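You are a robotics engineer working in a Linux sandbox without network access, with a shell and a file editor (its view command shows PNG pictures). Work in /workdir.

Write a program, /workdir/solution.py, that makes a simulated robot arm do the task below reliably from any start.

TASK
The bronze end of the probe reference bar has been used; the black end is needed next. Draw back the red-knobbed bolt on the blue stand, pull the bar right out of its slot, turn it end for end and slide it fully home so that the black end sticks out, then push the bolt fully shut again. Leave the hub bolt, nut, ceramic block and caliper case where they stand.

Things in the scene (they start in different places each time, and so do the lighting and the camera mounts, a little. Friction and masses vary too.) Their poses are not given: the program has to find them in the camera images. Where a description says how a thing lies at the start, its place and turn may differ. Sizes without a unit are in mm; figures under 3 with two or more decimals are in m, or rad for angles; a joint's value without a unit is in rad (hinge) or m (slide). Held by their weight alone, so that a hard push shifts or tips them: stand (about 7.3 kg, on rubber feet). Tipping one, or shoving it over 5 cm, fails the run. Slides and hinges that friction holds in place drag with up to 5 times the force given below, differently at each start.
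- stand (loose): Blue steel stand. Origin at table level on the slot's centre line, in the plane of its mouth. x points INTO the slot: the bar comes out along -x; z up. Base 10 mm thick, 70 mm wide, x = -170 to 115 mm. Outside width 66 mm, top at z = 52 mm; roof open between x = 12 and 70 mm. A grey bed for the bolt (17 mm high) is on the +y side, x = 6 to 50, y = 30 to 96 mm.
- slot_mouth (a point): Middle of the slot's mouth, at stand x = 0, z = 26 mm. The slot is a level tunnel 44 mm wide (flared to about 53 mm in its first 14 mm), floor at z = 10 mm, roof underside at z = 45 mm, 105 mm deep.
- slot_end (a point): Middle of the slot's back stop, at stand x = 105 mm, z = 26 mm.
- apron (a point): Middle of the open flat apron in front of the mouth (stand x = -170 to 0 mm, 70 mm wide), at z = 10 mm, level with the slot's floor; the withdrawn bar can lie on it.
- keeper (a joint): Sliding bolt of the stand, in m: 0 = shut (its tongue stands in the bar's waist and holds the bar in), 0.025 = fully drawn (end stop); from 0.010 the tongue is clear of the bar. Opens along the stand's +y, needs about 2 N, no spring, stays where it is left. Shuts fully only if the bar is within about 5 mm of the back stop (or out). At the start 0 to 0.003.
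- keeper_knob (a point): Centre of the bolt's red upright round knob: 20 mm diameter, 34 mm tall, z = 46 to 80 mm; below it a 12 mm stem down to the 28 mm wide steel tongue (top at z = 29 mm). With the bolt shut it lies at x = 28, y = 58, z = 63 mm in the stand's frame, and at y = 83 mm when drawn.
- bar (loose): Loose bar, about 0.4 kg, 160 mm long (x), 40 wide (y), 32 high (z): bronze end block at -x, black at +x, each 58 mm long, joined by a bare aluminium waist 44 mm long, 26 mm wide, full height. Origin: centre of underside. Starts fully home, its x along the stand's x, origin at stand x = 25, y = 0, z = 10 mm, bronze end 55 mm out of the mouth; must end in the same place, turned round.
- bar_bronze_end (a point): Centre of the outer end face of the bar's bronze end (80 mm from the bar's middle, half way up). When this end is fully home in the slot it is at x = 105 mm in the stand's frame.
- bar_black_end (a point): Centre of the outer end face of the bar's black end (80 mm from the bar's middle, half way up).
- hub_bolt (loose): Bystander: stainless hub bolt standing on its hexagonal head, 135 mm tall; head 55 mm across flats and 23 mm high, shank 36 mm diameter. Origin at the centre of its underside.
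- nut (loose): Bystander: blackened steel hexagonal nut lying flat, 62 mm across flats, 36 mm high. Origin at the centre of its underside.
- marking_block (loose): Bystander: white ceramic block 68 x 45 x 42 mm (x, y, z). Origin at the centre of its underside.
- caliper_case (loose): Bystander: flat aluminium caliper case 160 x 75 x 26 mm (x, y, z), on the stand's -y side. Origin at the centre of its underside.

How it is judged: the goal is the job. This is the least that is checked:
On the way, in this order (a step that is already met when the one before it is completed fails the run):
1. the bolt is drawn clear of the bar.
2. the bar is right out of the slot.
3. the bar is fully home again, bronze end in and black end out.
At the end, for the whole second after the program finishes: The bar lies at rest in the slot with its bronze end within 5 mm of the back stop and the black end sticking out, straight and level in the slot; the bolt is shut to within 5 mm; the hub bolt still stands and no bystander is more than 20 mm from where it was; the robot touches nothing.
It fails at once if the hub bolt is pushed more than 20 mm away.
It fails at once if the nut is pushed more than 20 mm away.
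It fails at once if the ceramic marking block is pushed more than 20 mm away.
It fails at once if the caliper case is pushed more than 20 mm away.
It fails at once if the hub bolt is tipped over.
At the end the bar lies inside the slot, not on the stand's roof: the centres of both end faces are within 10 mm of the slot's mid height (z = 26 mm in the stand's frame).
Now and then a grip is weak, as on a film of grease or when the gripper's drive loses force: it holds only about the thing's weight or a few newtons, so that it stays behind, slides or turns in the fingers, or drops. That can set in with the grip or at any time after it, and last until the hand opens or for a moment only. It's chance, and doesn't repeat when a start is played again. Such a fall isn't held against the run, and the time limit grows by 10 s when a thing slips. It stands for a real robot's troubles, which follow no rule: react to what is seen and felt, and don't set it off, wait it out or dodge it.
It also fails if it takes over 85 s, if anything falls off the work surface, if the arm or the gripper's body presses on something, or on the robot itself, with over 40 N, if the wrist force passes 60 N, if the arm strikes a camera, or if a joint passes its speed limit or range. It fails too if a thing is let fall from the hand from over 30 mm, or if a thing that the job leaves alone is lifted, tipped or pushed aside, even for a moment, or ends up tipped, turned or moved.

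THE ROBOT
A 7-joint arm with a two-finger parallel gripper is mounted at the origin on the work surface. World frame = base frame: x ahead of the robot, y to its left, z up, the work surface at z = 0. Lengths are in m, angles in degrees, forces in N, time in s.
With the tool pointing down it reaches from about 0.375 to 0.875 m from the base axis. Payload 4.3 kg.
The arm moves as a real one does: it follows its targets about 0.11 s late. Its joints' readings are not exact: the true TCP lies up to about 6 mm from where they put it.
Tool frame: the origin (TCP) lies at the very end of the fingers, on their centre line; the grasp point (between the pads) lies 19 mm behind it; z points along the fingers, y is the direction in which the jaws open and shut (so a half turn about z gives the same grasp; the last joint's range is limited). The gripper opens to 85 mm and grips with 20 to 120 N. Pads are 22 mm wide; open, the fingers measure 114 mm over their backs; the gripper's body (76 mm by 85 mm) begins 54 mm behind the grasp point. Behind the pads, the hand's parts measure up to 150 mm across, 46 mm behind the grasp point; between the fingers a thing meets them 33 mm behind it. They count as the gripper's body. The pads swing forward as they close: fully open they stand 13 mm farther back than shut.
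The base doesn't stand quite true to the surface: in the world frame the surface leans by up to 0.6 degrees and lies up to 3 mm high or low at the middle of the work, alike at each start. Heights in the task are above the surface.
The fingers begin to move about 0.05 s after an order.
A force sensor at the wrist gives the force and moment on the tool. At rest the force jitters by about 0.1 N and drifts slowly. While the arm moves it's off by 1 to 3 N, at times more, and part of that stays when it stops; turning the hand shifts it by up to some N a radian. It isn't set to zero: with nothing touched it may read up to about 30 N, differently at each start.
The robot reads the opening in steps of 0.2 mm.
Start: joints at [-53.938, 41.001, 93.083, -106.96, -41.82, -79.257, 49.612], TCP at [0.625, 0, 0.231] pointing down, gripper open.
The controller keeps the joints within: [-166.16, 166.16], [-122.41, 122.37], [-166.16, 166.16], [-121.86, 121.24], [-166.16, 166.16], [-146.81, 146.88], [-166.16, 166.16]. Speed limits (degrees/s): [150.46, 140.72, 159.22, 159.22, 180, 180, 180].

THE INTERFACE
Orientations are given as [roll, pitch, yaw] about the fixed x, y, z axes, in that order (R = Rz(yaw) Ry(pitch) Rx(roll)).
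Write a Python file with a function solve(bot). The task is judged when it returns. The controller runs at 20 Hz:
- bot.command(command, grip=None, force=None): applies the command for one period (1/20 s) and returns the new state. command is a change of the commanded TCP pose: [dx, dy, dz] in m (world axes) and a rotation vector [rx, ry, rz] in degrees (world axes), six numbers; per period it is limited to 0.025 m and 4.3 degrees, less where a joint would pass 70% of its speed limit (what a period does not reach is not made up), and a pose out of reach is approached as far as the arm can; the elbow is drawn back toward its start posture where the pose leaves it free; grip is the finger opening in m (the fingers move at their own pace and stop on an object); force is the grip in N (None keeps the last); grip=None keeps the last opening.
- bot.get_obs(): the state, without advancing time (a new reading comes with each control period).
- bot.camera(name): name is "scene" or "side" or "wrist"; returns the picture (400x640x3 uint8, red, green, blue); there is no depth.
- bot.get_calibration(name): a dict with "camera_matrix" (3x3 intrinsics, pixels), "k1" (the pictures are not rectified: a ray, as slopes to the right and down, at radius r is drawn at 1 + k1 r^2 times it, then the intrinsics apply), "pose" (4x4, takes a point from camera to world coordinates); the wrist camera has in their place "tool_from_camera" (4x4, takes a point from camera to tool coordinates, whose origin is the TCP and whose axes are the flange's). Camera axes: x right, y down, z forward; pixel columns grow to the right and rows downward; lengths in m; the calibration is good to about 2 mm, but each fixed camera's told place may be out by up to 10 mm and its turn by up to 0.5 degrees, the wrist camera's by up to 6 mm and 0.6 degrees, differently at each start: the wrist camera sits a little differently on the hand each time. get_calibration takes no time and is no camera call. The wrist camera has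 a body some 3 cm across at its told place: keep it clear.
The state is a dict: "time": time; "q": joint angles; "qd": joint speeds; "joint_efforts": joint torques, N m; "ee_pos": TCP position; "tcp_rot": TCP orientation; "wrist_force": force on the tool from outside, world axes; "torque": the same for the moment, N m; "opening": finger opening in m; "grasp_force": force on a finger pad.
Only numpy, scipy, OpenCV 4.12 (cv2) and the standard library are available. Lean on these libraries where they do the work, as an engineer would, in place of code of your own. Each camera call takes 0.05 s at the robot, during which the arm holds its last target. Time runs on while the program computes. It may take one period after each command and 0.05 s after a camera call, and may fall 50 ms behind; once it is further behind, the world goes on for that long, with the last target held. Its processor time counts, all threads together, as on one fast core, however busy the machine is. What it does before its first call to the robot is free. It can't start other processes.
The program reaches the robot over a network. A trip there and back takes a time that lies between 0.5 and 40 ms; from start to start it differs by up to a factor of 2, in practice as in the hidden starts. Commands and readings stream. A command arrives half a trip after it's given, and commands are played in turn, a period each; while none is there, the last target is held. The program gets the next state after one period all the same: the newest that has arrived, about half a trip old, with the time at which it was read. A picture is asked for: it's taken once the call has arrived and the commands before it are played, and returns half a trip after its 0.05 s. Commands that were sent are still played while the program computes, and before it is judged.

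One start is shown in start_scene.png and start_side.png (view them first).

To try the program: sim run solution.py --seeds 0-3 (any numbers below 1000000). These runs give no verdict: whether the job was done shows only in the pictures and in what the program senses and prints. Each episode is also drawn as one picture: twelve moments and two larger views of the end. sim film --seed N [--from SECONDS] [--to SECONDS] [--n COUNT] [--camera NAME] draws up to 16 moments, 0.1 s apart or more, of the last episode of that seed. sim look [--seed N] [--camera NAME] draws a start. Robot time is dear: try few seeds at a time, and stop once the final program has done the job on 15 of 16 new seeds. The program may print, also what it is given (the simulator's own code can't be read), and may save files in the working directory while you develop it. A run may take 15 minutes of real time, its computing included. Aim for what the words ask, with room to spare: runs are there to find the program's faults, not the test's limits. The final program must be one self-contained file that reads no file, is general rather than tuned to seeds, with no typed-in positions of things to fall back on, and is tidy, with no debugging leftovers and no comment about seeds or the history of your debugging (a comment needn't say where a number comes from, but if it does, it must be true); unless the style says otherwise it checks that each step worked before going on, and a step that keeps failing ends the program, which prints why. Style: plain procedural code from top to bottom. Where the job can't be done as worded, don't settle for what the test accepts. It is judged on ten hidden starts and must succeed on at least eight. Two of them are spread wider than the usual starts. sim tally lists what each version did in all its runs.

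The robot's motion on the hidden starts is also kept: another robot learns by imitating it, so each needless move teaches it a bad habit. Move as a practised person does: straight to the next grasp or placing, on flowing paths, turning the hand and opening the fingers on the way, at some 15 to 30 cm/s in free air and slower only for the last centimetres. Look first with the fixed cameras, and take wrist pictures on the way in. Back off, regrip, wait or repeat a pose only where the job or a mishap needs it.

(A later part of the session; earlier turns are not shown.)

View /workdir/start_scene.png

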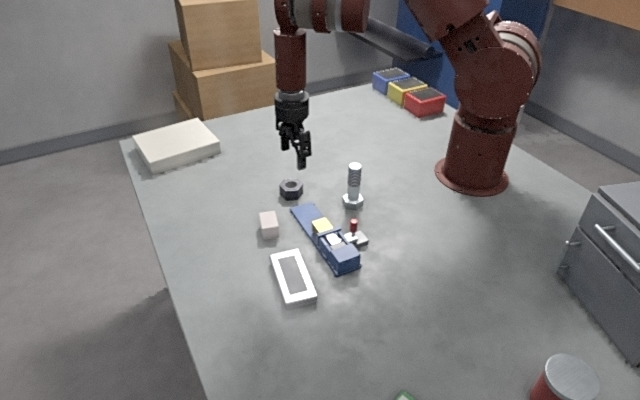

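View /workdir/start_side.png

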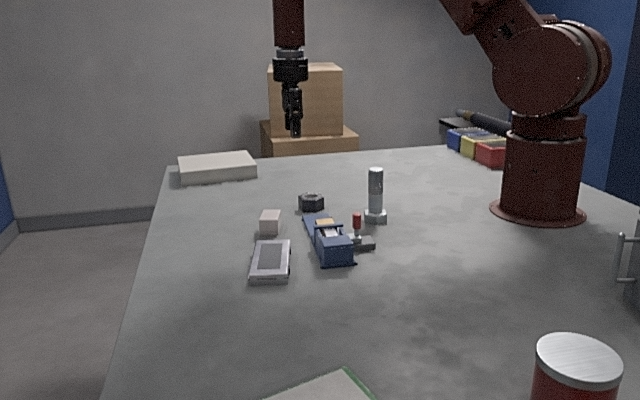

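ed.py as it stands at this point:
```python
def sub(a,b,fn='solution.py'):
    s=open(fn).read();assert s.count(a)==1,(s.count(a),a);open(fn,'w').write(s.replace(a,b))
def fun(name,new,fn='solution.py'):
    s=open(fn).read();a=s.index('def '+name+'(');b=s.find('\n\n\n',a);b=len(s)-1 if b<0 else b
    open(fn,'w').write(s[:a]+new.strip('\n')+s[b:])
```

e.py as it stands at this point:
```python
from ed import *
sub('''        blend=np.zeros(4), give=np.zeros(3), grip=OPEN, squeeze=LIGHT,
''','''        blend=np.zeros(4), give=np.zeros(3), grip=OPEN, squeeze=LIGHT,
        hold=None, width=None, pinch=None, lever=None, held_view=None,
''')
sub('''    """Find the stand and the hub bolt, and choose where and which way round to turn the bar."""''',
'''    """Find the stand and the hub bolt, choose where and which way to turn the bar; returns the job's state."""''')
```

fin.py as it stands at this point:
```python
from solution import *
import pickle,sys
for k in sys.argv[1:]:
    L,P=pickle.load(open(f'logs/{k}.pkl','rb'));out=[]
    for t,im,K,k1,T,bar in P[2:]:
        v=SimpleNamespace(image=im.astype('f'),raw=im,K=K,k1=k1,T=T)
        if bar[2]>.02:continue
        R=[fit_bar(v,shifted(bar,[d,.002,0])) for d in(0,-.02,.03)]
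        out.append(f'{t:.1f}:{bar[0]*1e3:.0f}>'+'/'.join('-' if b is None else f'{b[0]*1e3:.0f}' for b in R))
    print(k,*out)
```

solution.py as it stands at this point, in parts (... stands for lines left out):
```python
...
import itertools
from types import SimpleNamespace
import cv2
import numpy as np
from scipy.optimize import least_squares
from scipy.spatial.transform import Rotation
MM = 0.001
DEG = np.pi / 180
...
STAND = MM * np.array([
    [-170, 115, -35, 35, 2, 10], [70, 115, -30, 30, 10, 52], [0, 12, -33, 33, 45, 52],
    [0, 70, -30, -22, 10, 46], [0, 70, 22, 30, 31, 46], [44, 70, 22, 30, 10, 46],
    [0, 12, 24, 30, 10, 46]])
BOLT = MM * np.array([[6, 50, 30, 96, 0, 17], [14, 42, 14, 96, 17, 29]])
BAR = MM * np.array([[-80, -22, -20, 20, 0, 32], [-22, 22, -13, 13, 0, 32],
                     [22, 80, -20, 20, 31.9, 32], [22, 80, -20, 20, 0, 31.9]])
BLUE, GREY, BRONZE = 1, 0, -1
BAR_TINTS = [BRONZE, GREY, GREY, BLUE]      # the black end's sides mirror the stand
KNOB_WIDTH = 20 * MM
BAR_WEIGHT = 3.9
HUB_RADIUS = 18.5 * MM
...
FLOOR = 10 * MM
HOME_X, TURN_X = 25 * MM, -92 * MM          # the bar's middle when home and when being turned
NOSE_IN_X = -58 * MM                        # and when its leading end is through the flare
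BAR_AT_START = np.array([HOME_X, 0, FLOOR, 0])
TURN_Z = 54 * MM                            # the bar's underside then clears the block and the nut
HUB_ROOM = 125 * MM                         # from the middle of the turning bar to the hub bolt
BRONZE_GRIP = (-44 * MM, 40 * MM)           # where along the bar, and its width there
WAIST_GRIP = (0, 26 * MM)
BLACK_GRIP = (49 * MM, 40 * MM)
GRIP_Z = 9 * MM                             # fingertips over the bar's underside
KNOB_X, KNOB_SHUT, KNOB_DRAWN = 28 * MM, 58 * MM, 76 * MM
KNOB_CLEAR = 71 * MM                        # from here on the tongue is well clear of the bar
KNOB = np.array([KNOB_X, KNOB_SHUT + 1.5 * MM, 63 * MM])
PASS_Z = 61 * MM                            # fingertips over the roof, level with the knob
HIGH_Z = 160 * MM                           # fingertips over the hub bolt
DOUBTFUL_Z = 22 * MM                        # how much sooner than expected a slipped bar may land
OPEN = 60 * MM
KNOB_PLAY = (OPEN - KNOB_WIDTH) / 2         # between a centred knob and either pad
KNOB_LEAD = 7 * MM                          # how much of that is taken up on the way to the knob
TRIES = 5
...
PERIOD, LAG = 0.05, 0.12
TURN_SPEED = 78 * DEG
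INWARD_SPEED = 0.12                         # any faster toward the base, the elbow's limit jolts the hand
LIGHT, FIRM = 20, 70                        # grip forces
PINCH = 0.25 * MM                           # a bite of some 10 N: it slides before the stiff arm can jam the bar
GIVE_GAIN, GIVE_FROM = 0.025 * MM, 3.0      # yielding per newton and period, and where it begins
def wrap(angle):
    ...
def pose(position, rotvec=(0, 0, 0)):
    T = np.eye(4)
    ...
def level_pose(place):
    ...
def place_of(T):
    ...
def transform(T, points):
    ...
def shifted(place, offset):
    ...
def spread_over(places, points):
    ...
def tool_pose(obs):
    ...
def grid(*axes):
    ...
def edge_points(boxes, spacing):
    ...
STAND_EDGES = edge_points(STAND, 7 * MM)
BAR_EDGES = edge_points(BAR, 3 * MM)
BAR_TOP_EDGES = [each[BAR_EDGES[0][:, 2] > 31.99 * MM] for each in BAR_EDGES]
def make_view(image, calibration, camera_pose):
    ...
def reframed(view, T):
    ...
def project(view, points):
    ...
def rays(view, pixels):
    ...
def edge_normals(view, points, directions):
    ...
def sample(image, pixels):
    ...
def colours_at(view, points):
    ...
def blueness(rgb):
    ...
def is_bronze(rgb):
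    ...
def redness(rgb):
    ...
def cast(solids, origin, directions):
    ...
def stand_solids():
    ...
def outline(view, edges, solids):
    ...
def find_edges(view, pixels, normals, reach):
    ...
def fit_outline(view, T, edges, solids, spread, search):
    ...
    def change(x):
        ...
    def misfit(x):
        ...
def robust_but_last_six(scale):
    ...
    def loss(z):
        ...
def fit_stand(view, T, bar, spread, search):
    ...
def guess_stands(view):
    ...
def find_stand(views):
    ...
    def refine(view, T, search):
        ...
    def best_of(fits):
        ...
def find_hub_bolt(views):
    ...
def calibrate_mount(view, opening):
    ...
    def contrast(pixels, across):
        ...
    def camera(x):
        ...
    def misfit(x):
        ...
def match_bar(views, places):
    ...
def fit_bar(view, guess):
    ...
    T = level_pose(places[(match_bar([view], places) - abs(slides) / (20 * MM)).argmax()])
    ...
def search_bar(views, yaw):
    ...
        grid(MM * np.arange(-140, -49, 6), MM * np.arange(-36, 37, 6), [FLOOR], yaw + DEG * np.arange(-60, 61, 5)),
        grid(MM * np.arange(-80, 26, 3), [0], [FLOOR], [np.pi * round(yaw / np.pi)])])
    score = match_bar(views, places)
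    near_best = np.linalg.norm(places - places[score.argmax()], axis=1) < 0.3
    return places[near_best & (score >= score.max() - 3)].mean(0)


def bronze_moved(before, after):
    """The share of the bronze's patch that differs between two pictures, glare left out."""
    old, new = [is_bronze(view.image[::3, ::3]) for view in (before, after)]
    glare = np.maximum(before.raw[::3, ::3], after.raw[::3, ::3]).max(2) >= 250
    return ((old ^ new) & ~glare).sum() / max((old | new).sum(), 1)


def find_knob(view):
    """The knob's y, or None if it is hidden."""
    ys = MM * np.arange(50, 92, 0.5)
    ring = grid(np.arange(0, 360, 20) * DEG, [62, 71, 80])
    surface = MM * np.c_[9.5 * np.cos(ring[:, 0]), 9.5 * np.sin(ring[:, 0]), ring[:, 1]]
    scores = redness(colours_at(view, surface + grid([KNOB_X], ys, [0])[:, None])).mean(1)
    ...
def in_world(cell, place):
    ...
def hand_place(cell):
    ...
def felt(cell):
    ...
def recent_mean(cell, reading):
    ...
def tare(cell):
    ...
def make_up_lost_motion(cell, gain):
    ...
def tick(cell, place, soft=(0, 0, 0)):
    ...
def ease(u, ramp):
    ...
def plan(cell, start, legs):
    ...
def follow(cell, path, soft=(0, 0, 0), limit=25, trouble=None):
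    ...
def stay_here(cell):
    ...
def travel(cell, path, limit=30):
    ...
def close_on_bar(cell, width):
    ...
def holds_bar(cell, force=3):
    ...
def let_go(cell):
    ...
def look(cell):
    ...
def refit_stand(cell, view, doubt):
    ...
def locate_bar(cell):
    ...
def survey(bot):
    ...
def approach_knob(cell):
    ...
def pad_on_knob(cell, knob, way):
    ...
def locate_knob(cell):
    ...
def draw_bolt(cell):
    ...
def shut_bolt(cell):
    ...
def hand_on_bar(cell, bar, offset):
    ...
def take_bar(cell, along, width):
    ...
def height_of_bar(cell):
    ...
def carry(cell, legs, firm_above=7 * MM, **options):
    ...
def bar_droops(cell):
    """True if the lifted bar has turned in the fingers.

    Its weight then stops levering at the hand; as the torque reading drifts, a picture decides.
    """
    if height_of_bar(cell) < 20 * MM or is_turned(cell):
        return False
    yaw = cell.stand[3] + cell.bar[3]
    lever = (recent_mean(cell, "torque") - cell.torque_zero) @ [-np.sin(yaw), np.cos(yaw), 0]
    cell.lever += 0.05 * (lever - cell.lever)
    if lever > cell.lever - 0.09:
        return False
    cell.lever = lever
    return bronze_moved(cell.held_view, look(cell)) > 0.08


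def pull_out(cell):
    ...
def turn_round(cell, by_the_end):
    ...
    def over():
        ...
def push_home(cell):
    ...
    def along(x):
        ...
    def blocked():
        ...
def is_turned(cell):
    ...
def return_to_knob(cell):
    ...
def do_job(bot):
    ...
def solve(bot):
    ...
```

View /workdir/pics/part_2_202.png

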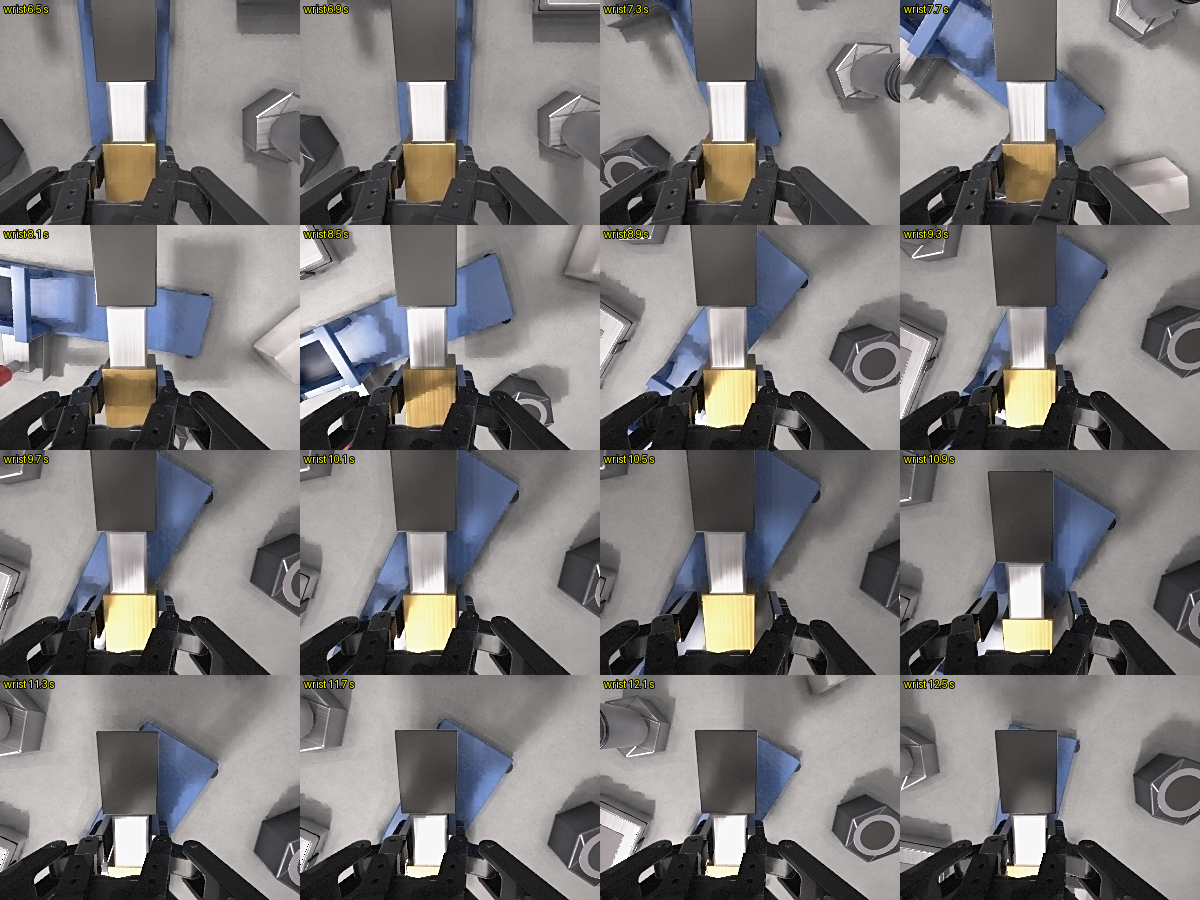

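```bash
cd /workdir; cat solution.py wrap.txt > dev.py; sim run dev.py --seeds 202 | grep -E "droop|log|slip"; cat > lv.py <<'E'
import pickle,numpy as np,cv2,os
n=len(os.listdir('logs'));ims=[]
for k in range(4,n):
    L,P=pickle.load(open(f'logs/{k}.pkl','rb'));im=np.full((200,380,3),255,np.uint8)
    S=[o for o in L if o['bar'][2]>.02]
    if not S:continue
    t0=S[0]['time'];S=[o for o in L if t0-.2<o['time']<t0+3.6]
    t=np.array([o['time']-t0+.2 for o in S])*100
    lv=np.array([o['tq']@[-np.sin(o['stand'][3]+o['bar'][3]),np.cos(o['stand'][3]+o['bar'][3]),0] for o in S])
    for y in(50,100,150):cv2.line(im,(0,y),(380,y),(210,210,210))
    for v,c in((150-lv*500,(0,0,255)),([150+o['felt'][2]*12.5 for o in S],(255,0,0)),([200-o['hand'][2]*600 for o in S],(0,160,0))):
        cv2.polylines(im,[np.int32(np.c_[t,v])],0,c,1,cv2.LINE_AA)
    for p in P:cv2.line(im,(int((p[0]-t0+.2)*100),0),(int((p[0]-t0+.2)*100),200),(0,0,0))
    cv2.putText(im,str(k),(5,20),0,.7,(0,0,0),2);cv2.rectangle(im,(0,0),(379,199),(0,0,0));ims.append(im)
ims+=[ims[0]*0]*(-len(ims)%4)
cv2.imwrite('a.png',np.vstack([np.hstack(ims[i:i+4]) for i in range(0,len(ims),4)]))
E
python3 lv.py
```

View /workdir/a.png

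```text
    8.97 droop picture True 0.107
    the bar has slipped
    log 23 maxF (35, 14.15) maxqd (0.8, 1.3) q7 -94 107
```

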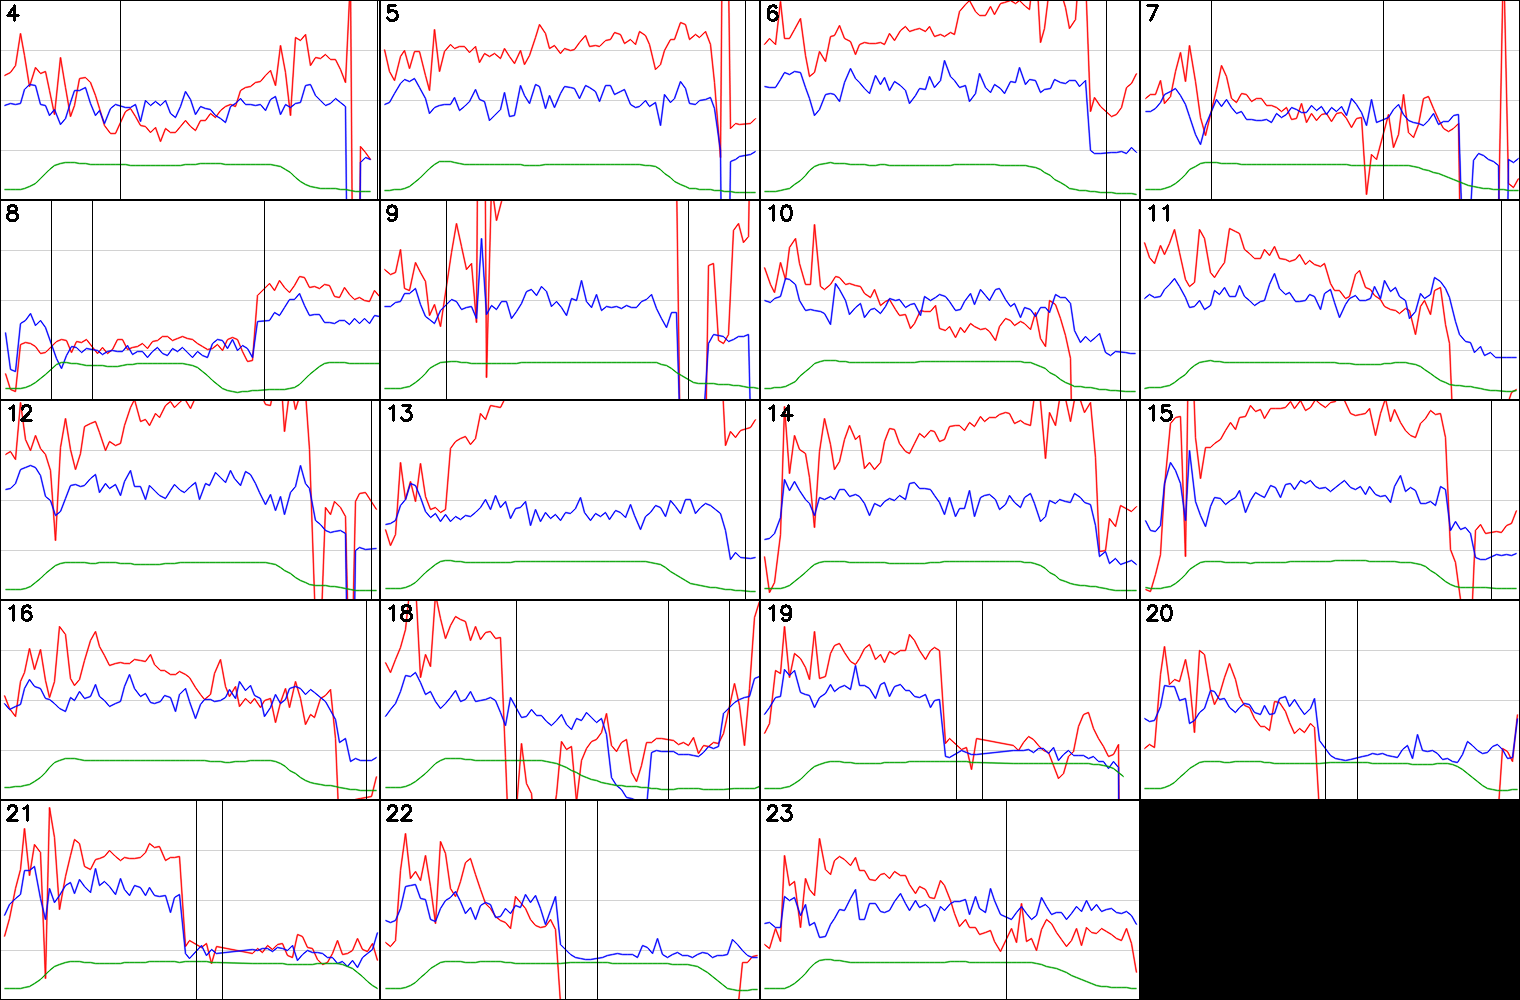

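```bash
cd /workdir; cat > pp.py <<'E'
from solution import *
import pickle
pairs=[]
for k in range(4,24):
    L,P=pickle.load(open(f'logs/{k}.pkl','rb'))
    for i,p in enumerate(P):
        if p[5][2]>.03:
            o=min(L,key=lambda o:abs(o['time']-p[0]))
            j=max(j for j in range(i) if P[j][5][2]<.02)
            if o['opening']<.043 and P[j][0]>p[0]-4:pairs.append((k,P[j],p))
if __name__=='__main__':
  ims=[]
  for k,a,b in pairs:
    m=[is_bronze(x[1].astype('f')) for x in(a,b)]
    d=np.dstack([m[0],m[0]&m[1],m[1]]).astype(np.uint8)*255
    Z=np.hstack([x[:,220:420] for x in(a[1][:,:,::-1],b[1][:,:,::-1],d)]).copy()
    cv2.putText(Z,f'{k} {b[0]:.1f}',(410,20),0,.7,(0,255,255),2);ims.append(cv2.resize(Z,None,fx=.8,fy=.8))
  ims+=[ims[0]*0]*(-len(ims)%4)
  cv2.imwrite('b.png',np.vstack([np.hstack(ims[i:i+4]) for i in range(0,len(ims),4)]))
E
python3 pp.py
```

View /workdir/b.png

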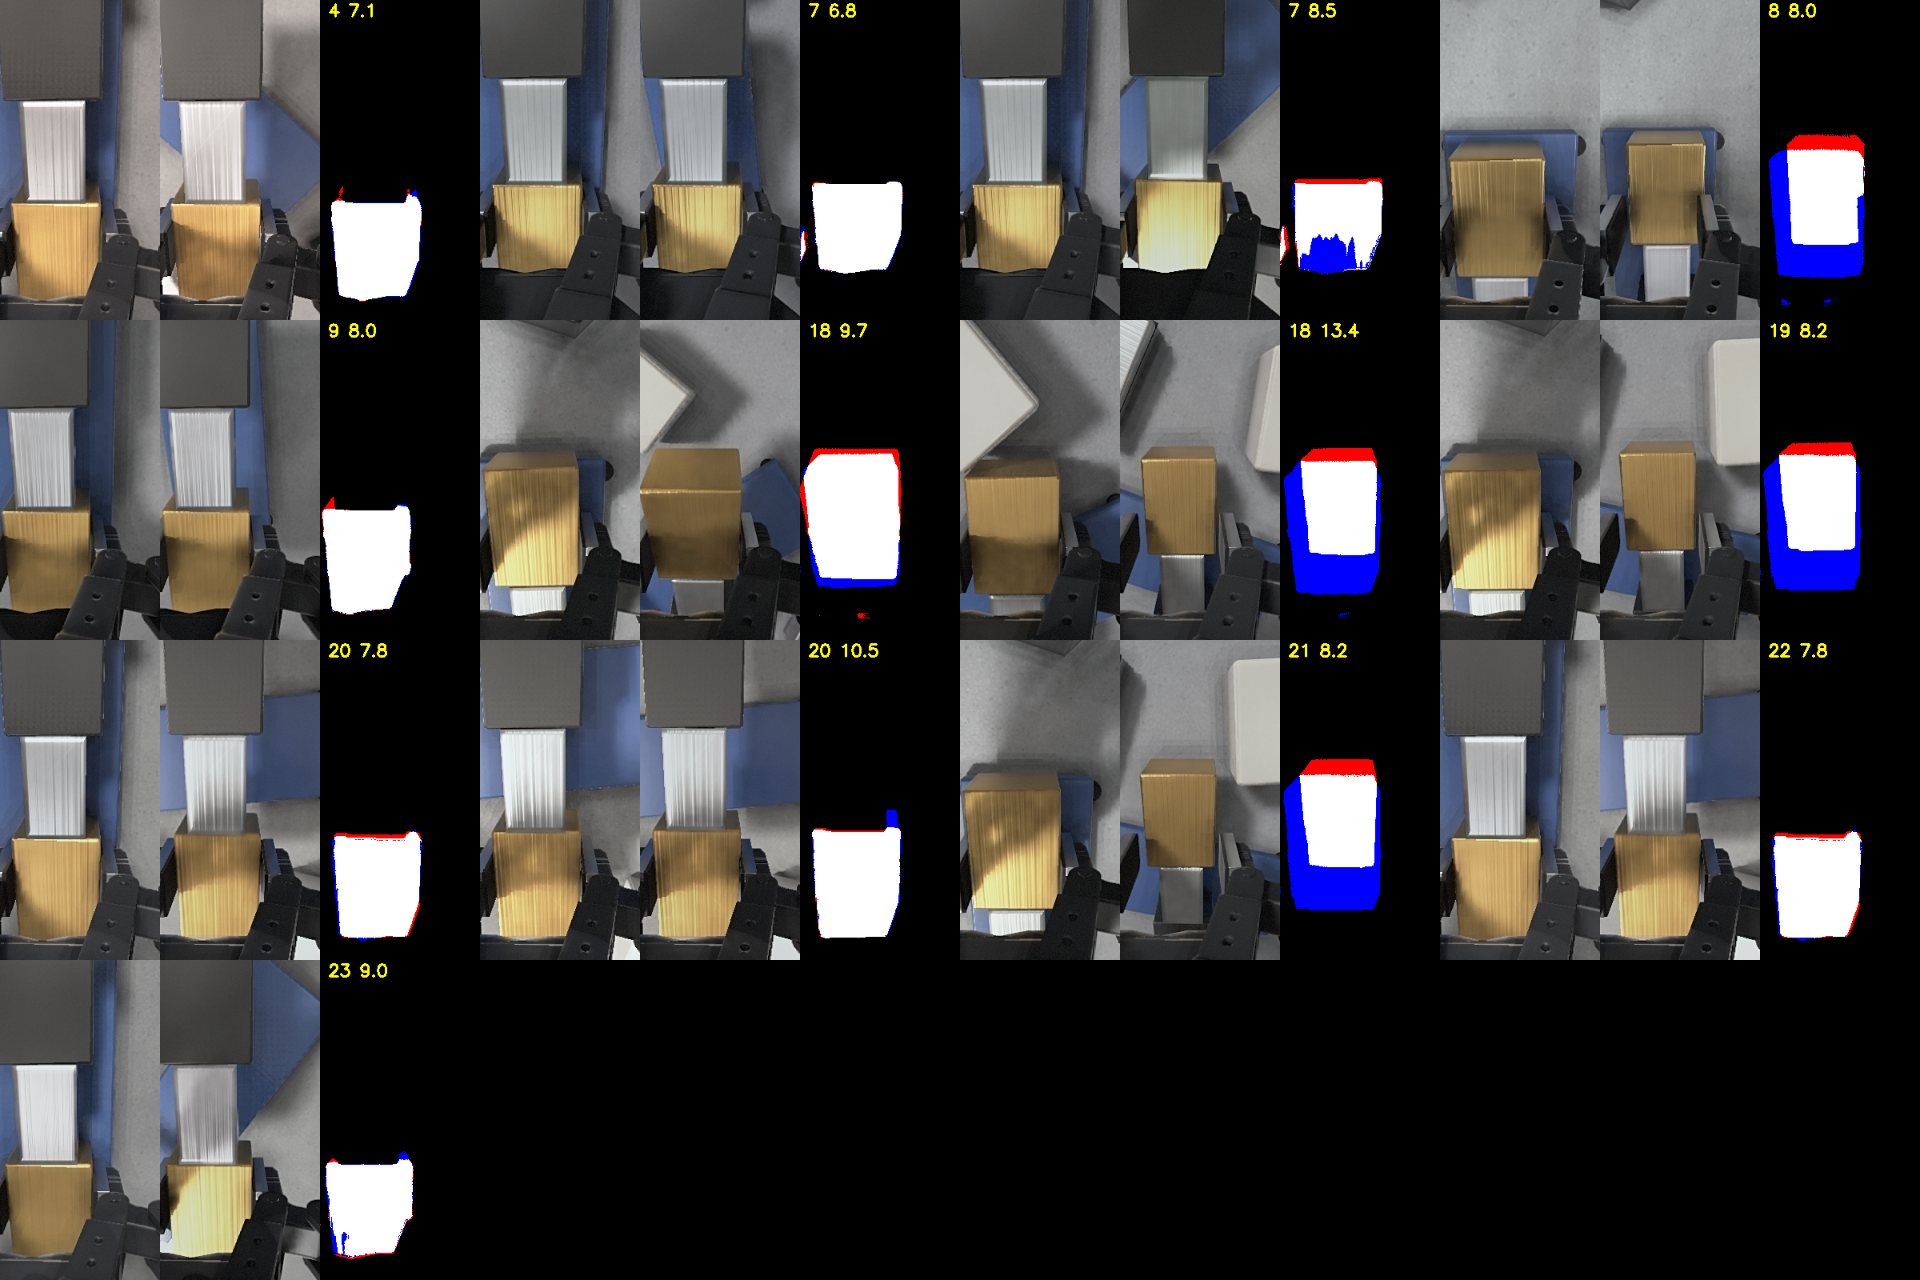

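```bash
cd /workdir; cat > e.py <<'E'
from ed import *
fun('bronze_moved','''
def bronze_moved(before, after):
    """The share of the held bronze's patch that differs between two wrist pictures, glare left out."""
    between_fingers = np.s_[::2, 220:420:2]
    old, new = [is_bronze(view.image[between_fingers]) for view in (before, after)]
    glare = np.maximum(before.raw[between_fingers], after.raw[between_fingers]).max(2) >= 250
    return ((old ^ new) & ~glare).sum() / max((old | new).sum(), 1)
''')
sub("cell.lever += 0.05 * (lever - cell.lever)","cell.lever += 0.09 * (lever - cell.lever)")
E
python3 e.py; python3 - <<'E'
from pp import *
for k,a,b in pairs:
    v=[SimpleNamespace(image=x[1].astype('f'),raw=x[1]) for x in(a,b)]
    print(k,round(b[0],1),round(bronze_moved(*v),3))
# lever filter replay
for k in range(4,24):
    L,P=pickle.load(open(f'logs/{k}.pkl','rb'));out=[]
    for rate in(.05,.09,.13):
        f=.17;tr=[];m=0
        for i,o in enumerate(L):
            if o['hand'][2]<.039 or o['opening']>.041 or o['grasp_force']<3 or abs(o['bar'][3])>168*DEG:f=.17;continue
            y=o['stand'][3]+o['bar'][3];lv=np.mean([x['tq'] for x in L[i-2:i+1]],0)@[-np.sin(y),np.cos(y),0]
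            f+=rate*(lv-f);m=max(m,f-lv)
        out.append(round(m,3))
    print(k,out)
E
```

```text
4 7.1 0.036
7 6.8 0.029
7 8.5 0.294
8 8.0 0.469
9 8.0 0.026
18 9.7 0.142
18 13.4 0.481
19 8.2 0.479
20 7.8 0.076
20 10.5 0.056
21 8.2 0.51
22 7.8 0.077
23 9.0 0.066
4 [np.float64(0.095), np.float64(0.078), np.float64(0.065)]
5 [np.float64(0.014), np.float64(0.014), np.float64(0.014)]
6 [np.float64(0.012), np.float64(0.015), np.float64(0.017)]
7 [np.float64(0.112), np.float64(0.087), np.float64(0.079)]
8 [np.float64(0.162), np.float64(0.156), np.float64(0.149)]
9 [np.float64(0.09), np.float64(0.082), np.float64(0.106)]
10 [np.float64(0.073), np.float64(0.054), np.float64(0.042)]
11 [np.float64(0.069), np.float64(0.056), np.float64(0.049)]
12 [np.float64(0.047), np.float64(0.046), np.float64(0.046)]
13 [np.float64(0.078), np.float64(0.07), np.float64(0.062)]
14 [np.float64(0.042), np.float64(0.042), np.float64(0.041)]
15 [np.float64(0.008), np.float64(0.021), np.float64(0.023)]
16 [np.float64(0.057), np.float64(0.047), np.float64(0.04)]
17 [0, 0, 0]
18 [np.float64(0.34), np.float64(0.283), np.float64(0.241)]
19 [np.float64(0.011), np.float64(0.011), np.float64(0.011)]
20 [np.float64(0.086), np.float64(0.082), np.float64(0.077)]
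21 [np.float64(0.186), np.float64(0.167), np.float64(0.15)]
22 [np.float64(0.225), np.float64(0.19), np.float64(0.168)]
23 [np.float64(0.114), np.float64(0.097), np.float64(0.083)]
```

```bash
cd /workdir; sed -i 's/cell.lever += 0.09 \* (lever/cell.lever += 0.11 * (lever/' solution.py; sim run solution.py --seeds 204-207 | grep -v drawn; sim run solution.py --seeds 208-211 | grep -v drawn; sim tally | tail -1
```

```text
seed 204: ran (17.62 s, 0.09 s of it while the program computed)
  peaks (forces smoothed over 0.04 s; joint_speed as a share of its limit): {'wrist_N': 24.83, 'joint_speed': 0.57}
  printed:
    done: the bar is home with its black end out and the bolt is shut
seed 205: ran (18.28 s, 0.07 s of it while the program computed)
  peaks (forces smoothed over 0.04 s; joint_speed as a share of its limit): {'wrist_N': 25.6, 'joint_speed': 0.77}
  printed:
    done: the bar is home with its black end out and the bolt is shut
seed 206: ran (18.23 s, 0.13 s of it while the program computed)
  peaks (forces smoothed over 0.04 s; joint_speed as a share of its limit): {'wrist_N': 32.62, 'joint_speed': 0.68}
  printed:
    done: the bar is home with its black end out and the bolt is shut
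seed 207: ran (18.27 s, 0.07 s of it while the program computed)
  peaks (forces smoothed over 0.04 s; joint_speed as a share of its limit): {'wrist_N': 22.92, 'joint_speed': 0.79}
  printed:
    done: the bar is home with its black end out and the bolt is shut
4 run
seed 208: ran (18.05 s, 0.15 s of it while the program computed)
  peaks (forces smoothed over 0.04 s; joint_speed as a share of its limit): {'wrist_N': 27.34, 'joint_speed': 0.48}
  printed:
    done: the bar is home with its black end out and the bolt is shut
seed 209: ran (17.52 s, 0.08 s of it while the program computed)
  peaks (forces smoothed over 0.04 s; joint_speed as a share of its limit): {'wrist_N': 30.01, 'joint_speed': 0.43}
  printed:
    done: the bar is home with its black end out and the bolt is shut
seed 210: ran (18.25 s, 0.08 s of it while the program computed)
  peaks (forces smoothed over 0.04 s; joint_speed as a share of its limit): {'wrist_N': 20.72, 'joint_speed': 0.44}
  printed:
    done: the bar is home with its black end out and the bolt is shut
seed 211: ran (17.63 s, 0.07 s of it while the program computed)
  peaks (forces smoothed over 0.04 s; joint_speed as a share of its limit): {'wrist_N': 29.35, 'joint_speed': 0.41}
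  printed:
    done: the bar is home with its black end out and the bolt is shut
4 run
version 16, solution.py as it stands: 8 runs, on seeds 204-211; peak wrist force 33 N, highest fall 0 mm, largest shift of a thing to be left alone 0 mm
```

```bash
cd /workdir; cat > ends.py <<'E'
import cv2,glob,sys,numpy as np,os
ims=[]
for s in range(int(sys.argv[1]),int(sys.argv[2])+1):
    f=max(glob.glob(f'pics/film_*_{s}.png'),key=os.path.getmtime);im=cv2.imread(f)[675:]
    im=np.hstack([im[:,:600],im[100:400,750:1050].repeat(3,0).repeat(3,1)[::2,::2]]);im=cv2.resize(im,None,fx=.85,fy=.85);cv2.putText(im,str(s),(5,50),0,1,(0,255,255),2);ims.append(im)
cv2.imwrite('b.png',np.vstack([np.hstack(ims[i:i+2]) for i in range(0,len(ims),2)]))
E
python3 ends.py 204 211
```

View /workdir/b.png

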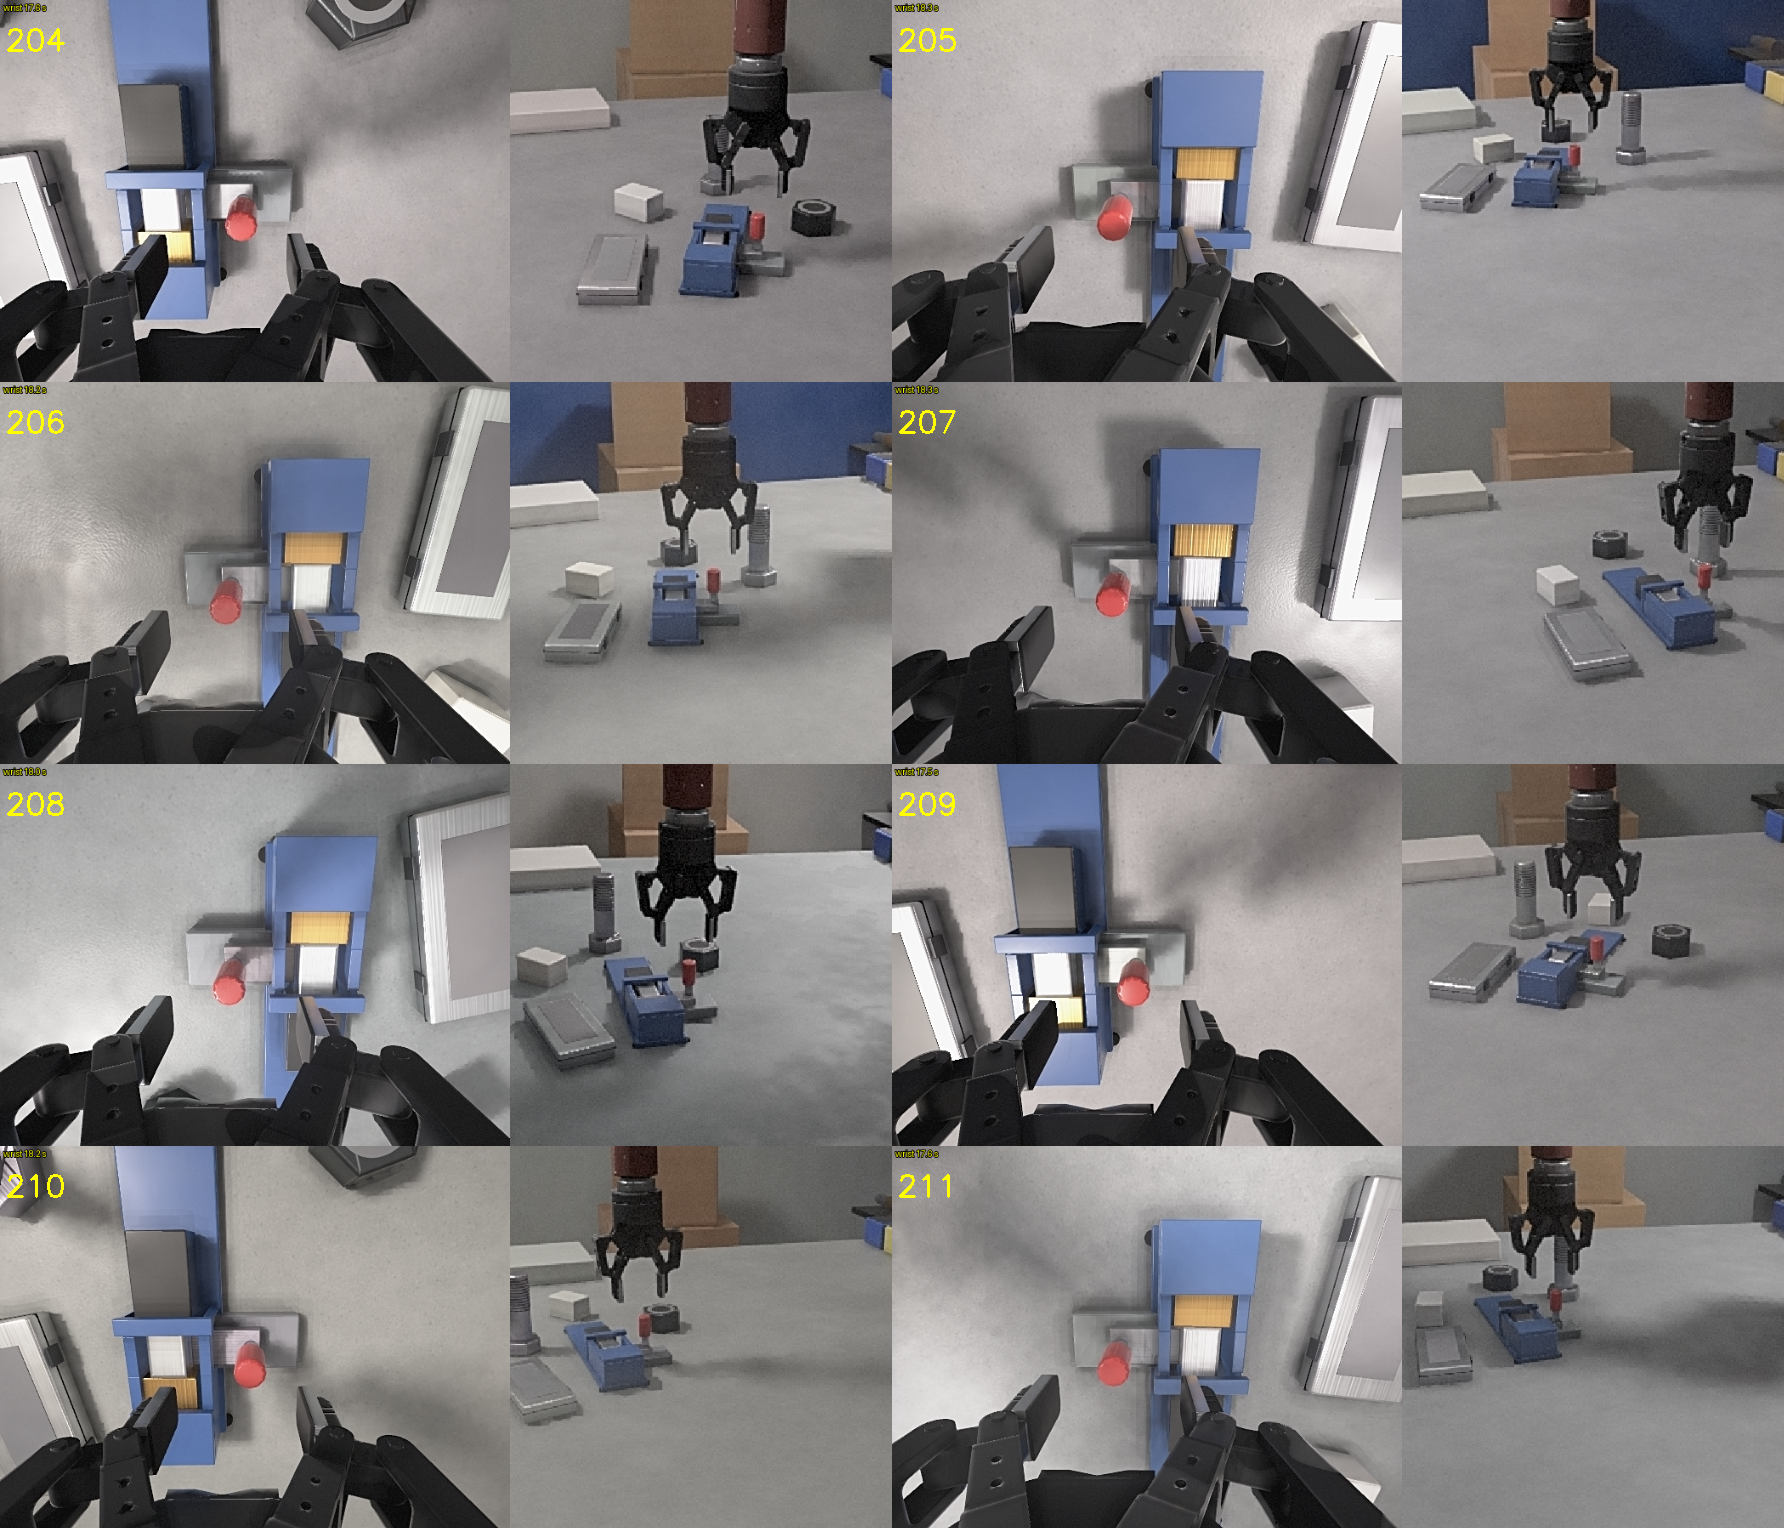

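```bash
cd /workdir; sim run solution.py --seeds 212-215 | grep -v drawn; sim run solution.py --seeds 216-219 | grep -v drawn; sim tally | tail -1; python3 ends.py 212 219
```

View /workdir/b.png

```text
seed 212: ran (19.42 s, 0.13 s of it while the program computed)
  peaks (forces smoothed over 0.04 s; joint_speed as a share of its limit): {'wrist_N': 17.37, 'joint_speed': 0.76}
  printed:
    the bar is not turned yet: taking it again
    done: the bar is home with its black end out and the bolt is shut
seed 213: ran (18.32 s, 0.1 s of it while the program computed)
  peaks (forces smoothed over 0.04 s; joint_speed as a share of its limit): {'wrist_N': 24.34, 'joint_speed': 0.55}
  printed:
    done: the bar is home with its black end out and the bolt is shut
seed 214: ran (18.26 s, 0.1 s of it while the program computed)
  peaks (forces smoothed over 0.04 s; joint_speed as a share of its limit): {'wrist_N': 17.95, 'joint_speed': 0.82}
  printed:
    done: the bar is home with its black end out and the bolt is shut
seed 215: ran (18.22 s, 0.09 s of it while the program computed)
  peaks (forces smoothed over 0.04 s; joint_speed as a share of its limit): {'wrist_N': 19.76, 'joint_speed': 0.78}
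  printed:
    done: the bar is home with its black end out and the bolt is shut
4 run
seed 216: ran (19.4 s, 0.08 s of it while the program computed)
  peaks (forces smoothed over 0.04 s; joint_speed as a share of its limit): {'wrist_N': 27.67, 'joint_speed': 0.48}
  printed:
    the bar is not turned yet: taking it again
    done: the bar is home with its black end out and the bolt is shut
seed 217: ran (18.25 s, 0.16 s of it while the program computed)
  peaks (forces smoothed over 0.04 s; joint_speed as a share of its limit): {'wrist_N': 17.15, 'joint_speed': 0.83}
  printed:
    done: the bar is home with its black end out and the bolt is shut
seed 218: ran (17.86 s, 0.14 s of it while the program computed)
  peaks (forces smoothed over 0.04 s; joint_speed as a share of its limit): {'wrist_N': 24.41, 'joint_speed': 0.67}
  printed:
    done: the bar is home with its black end out and the bolt is shut
seed 219: ran (18.7 s, 0.14 s of it while the program computed)
  peaks (forces smoothed over 0.04 s; joint_speed as a share of its limit): {'wrist_N': 23.07, 'joint_speed': 0.78}
  printed:
    done: the bar is home with its black end out and the bolt is shut
4 run
version 16, solution.py as it stands: 16 runs, on seeds 204-219; peak wrist force 33 N, highest fall 0 mm, largest shift of a thing to be left alone 0 mm
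```

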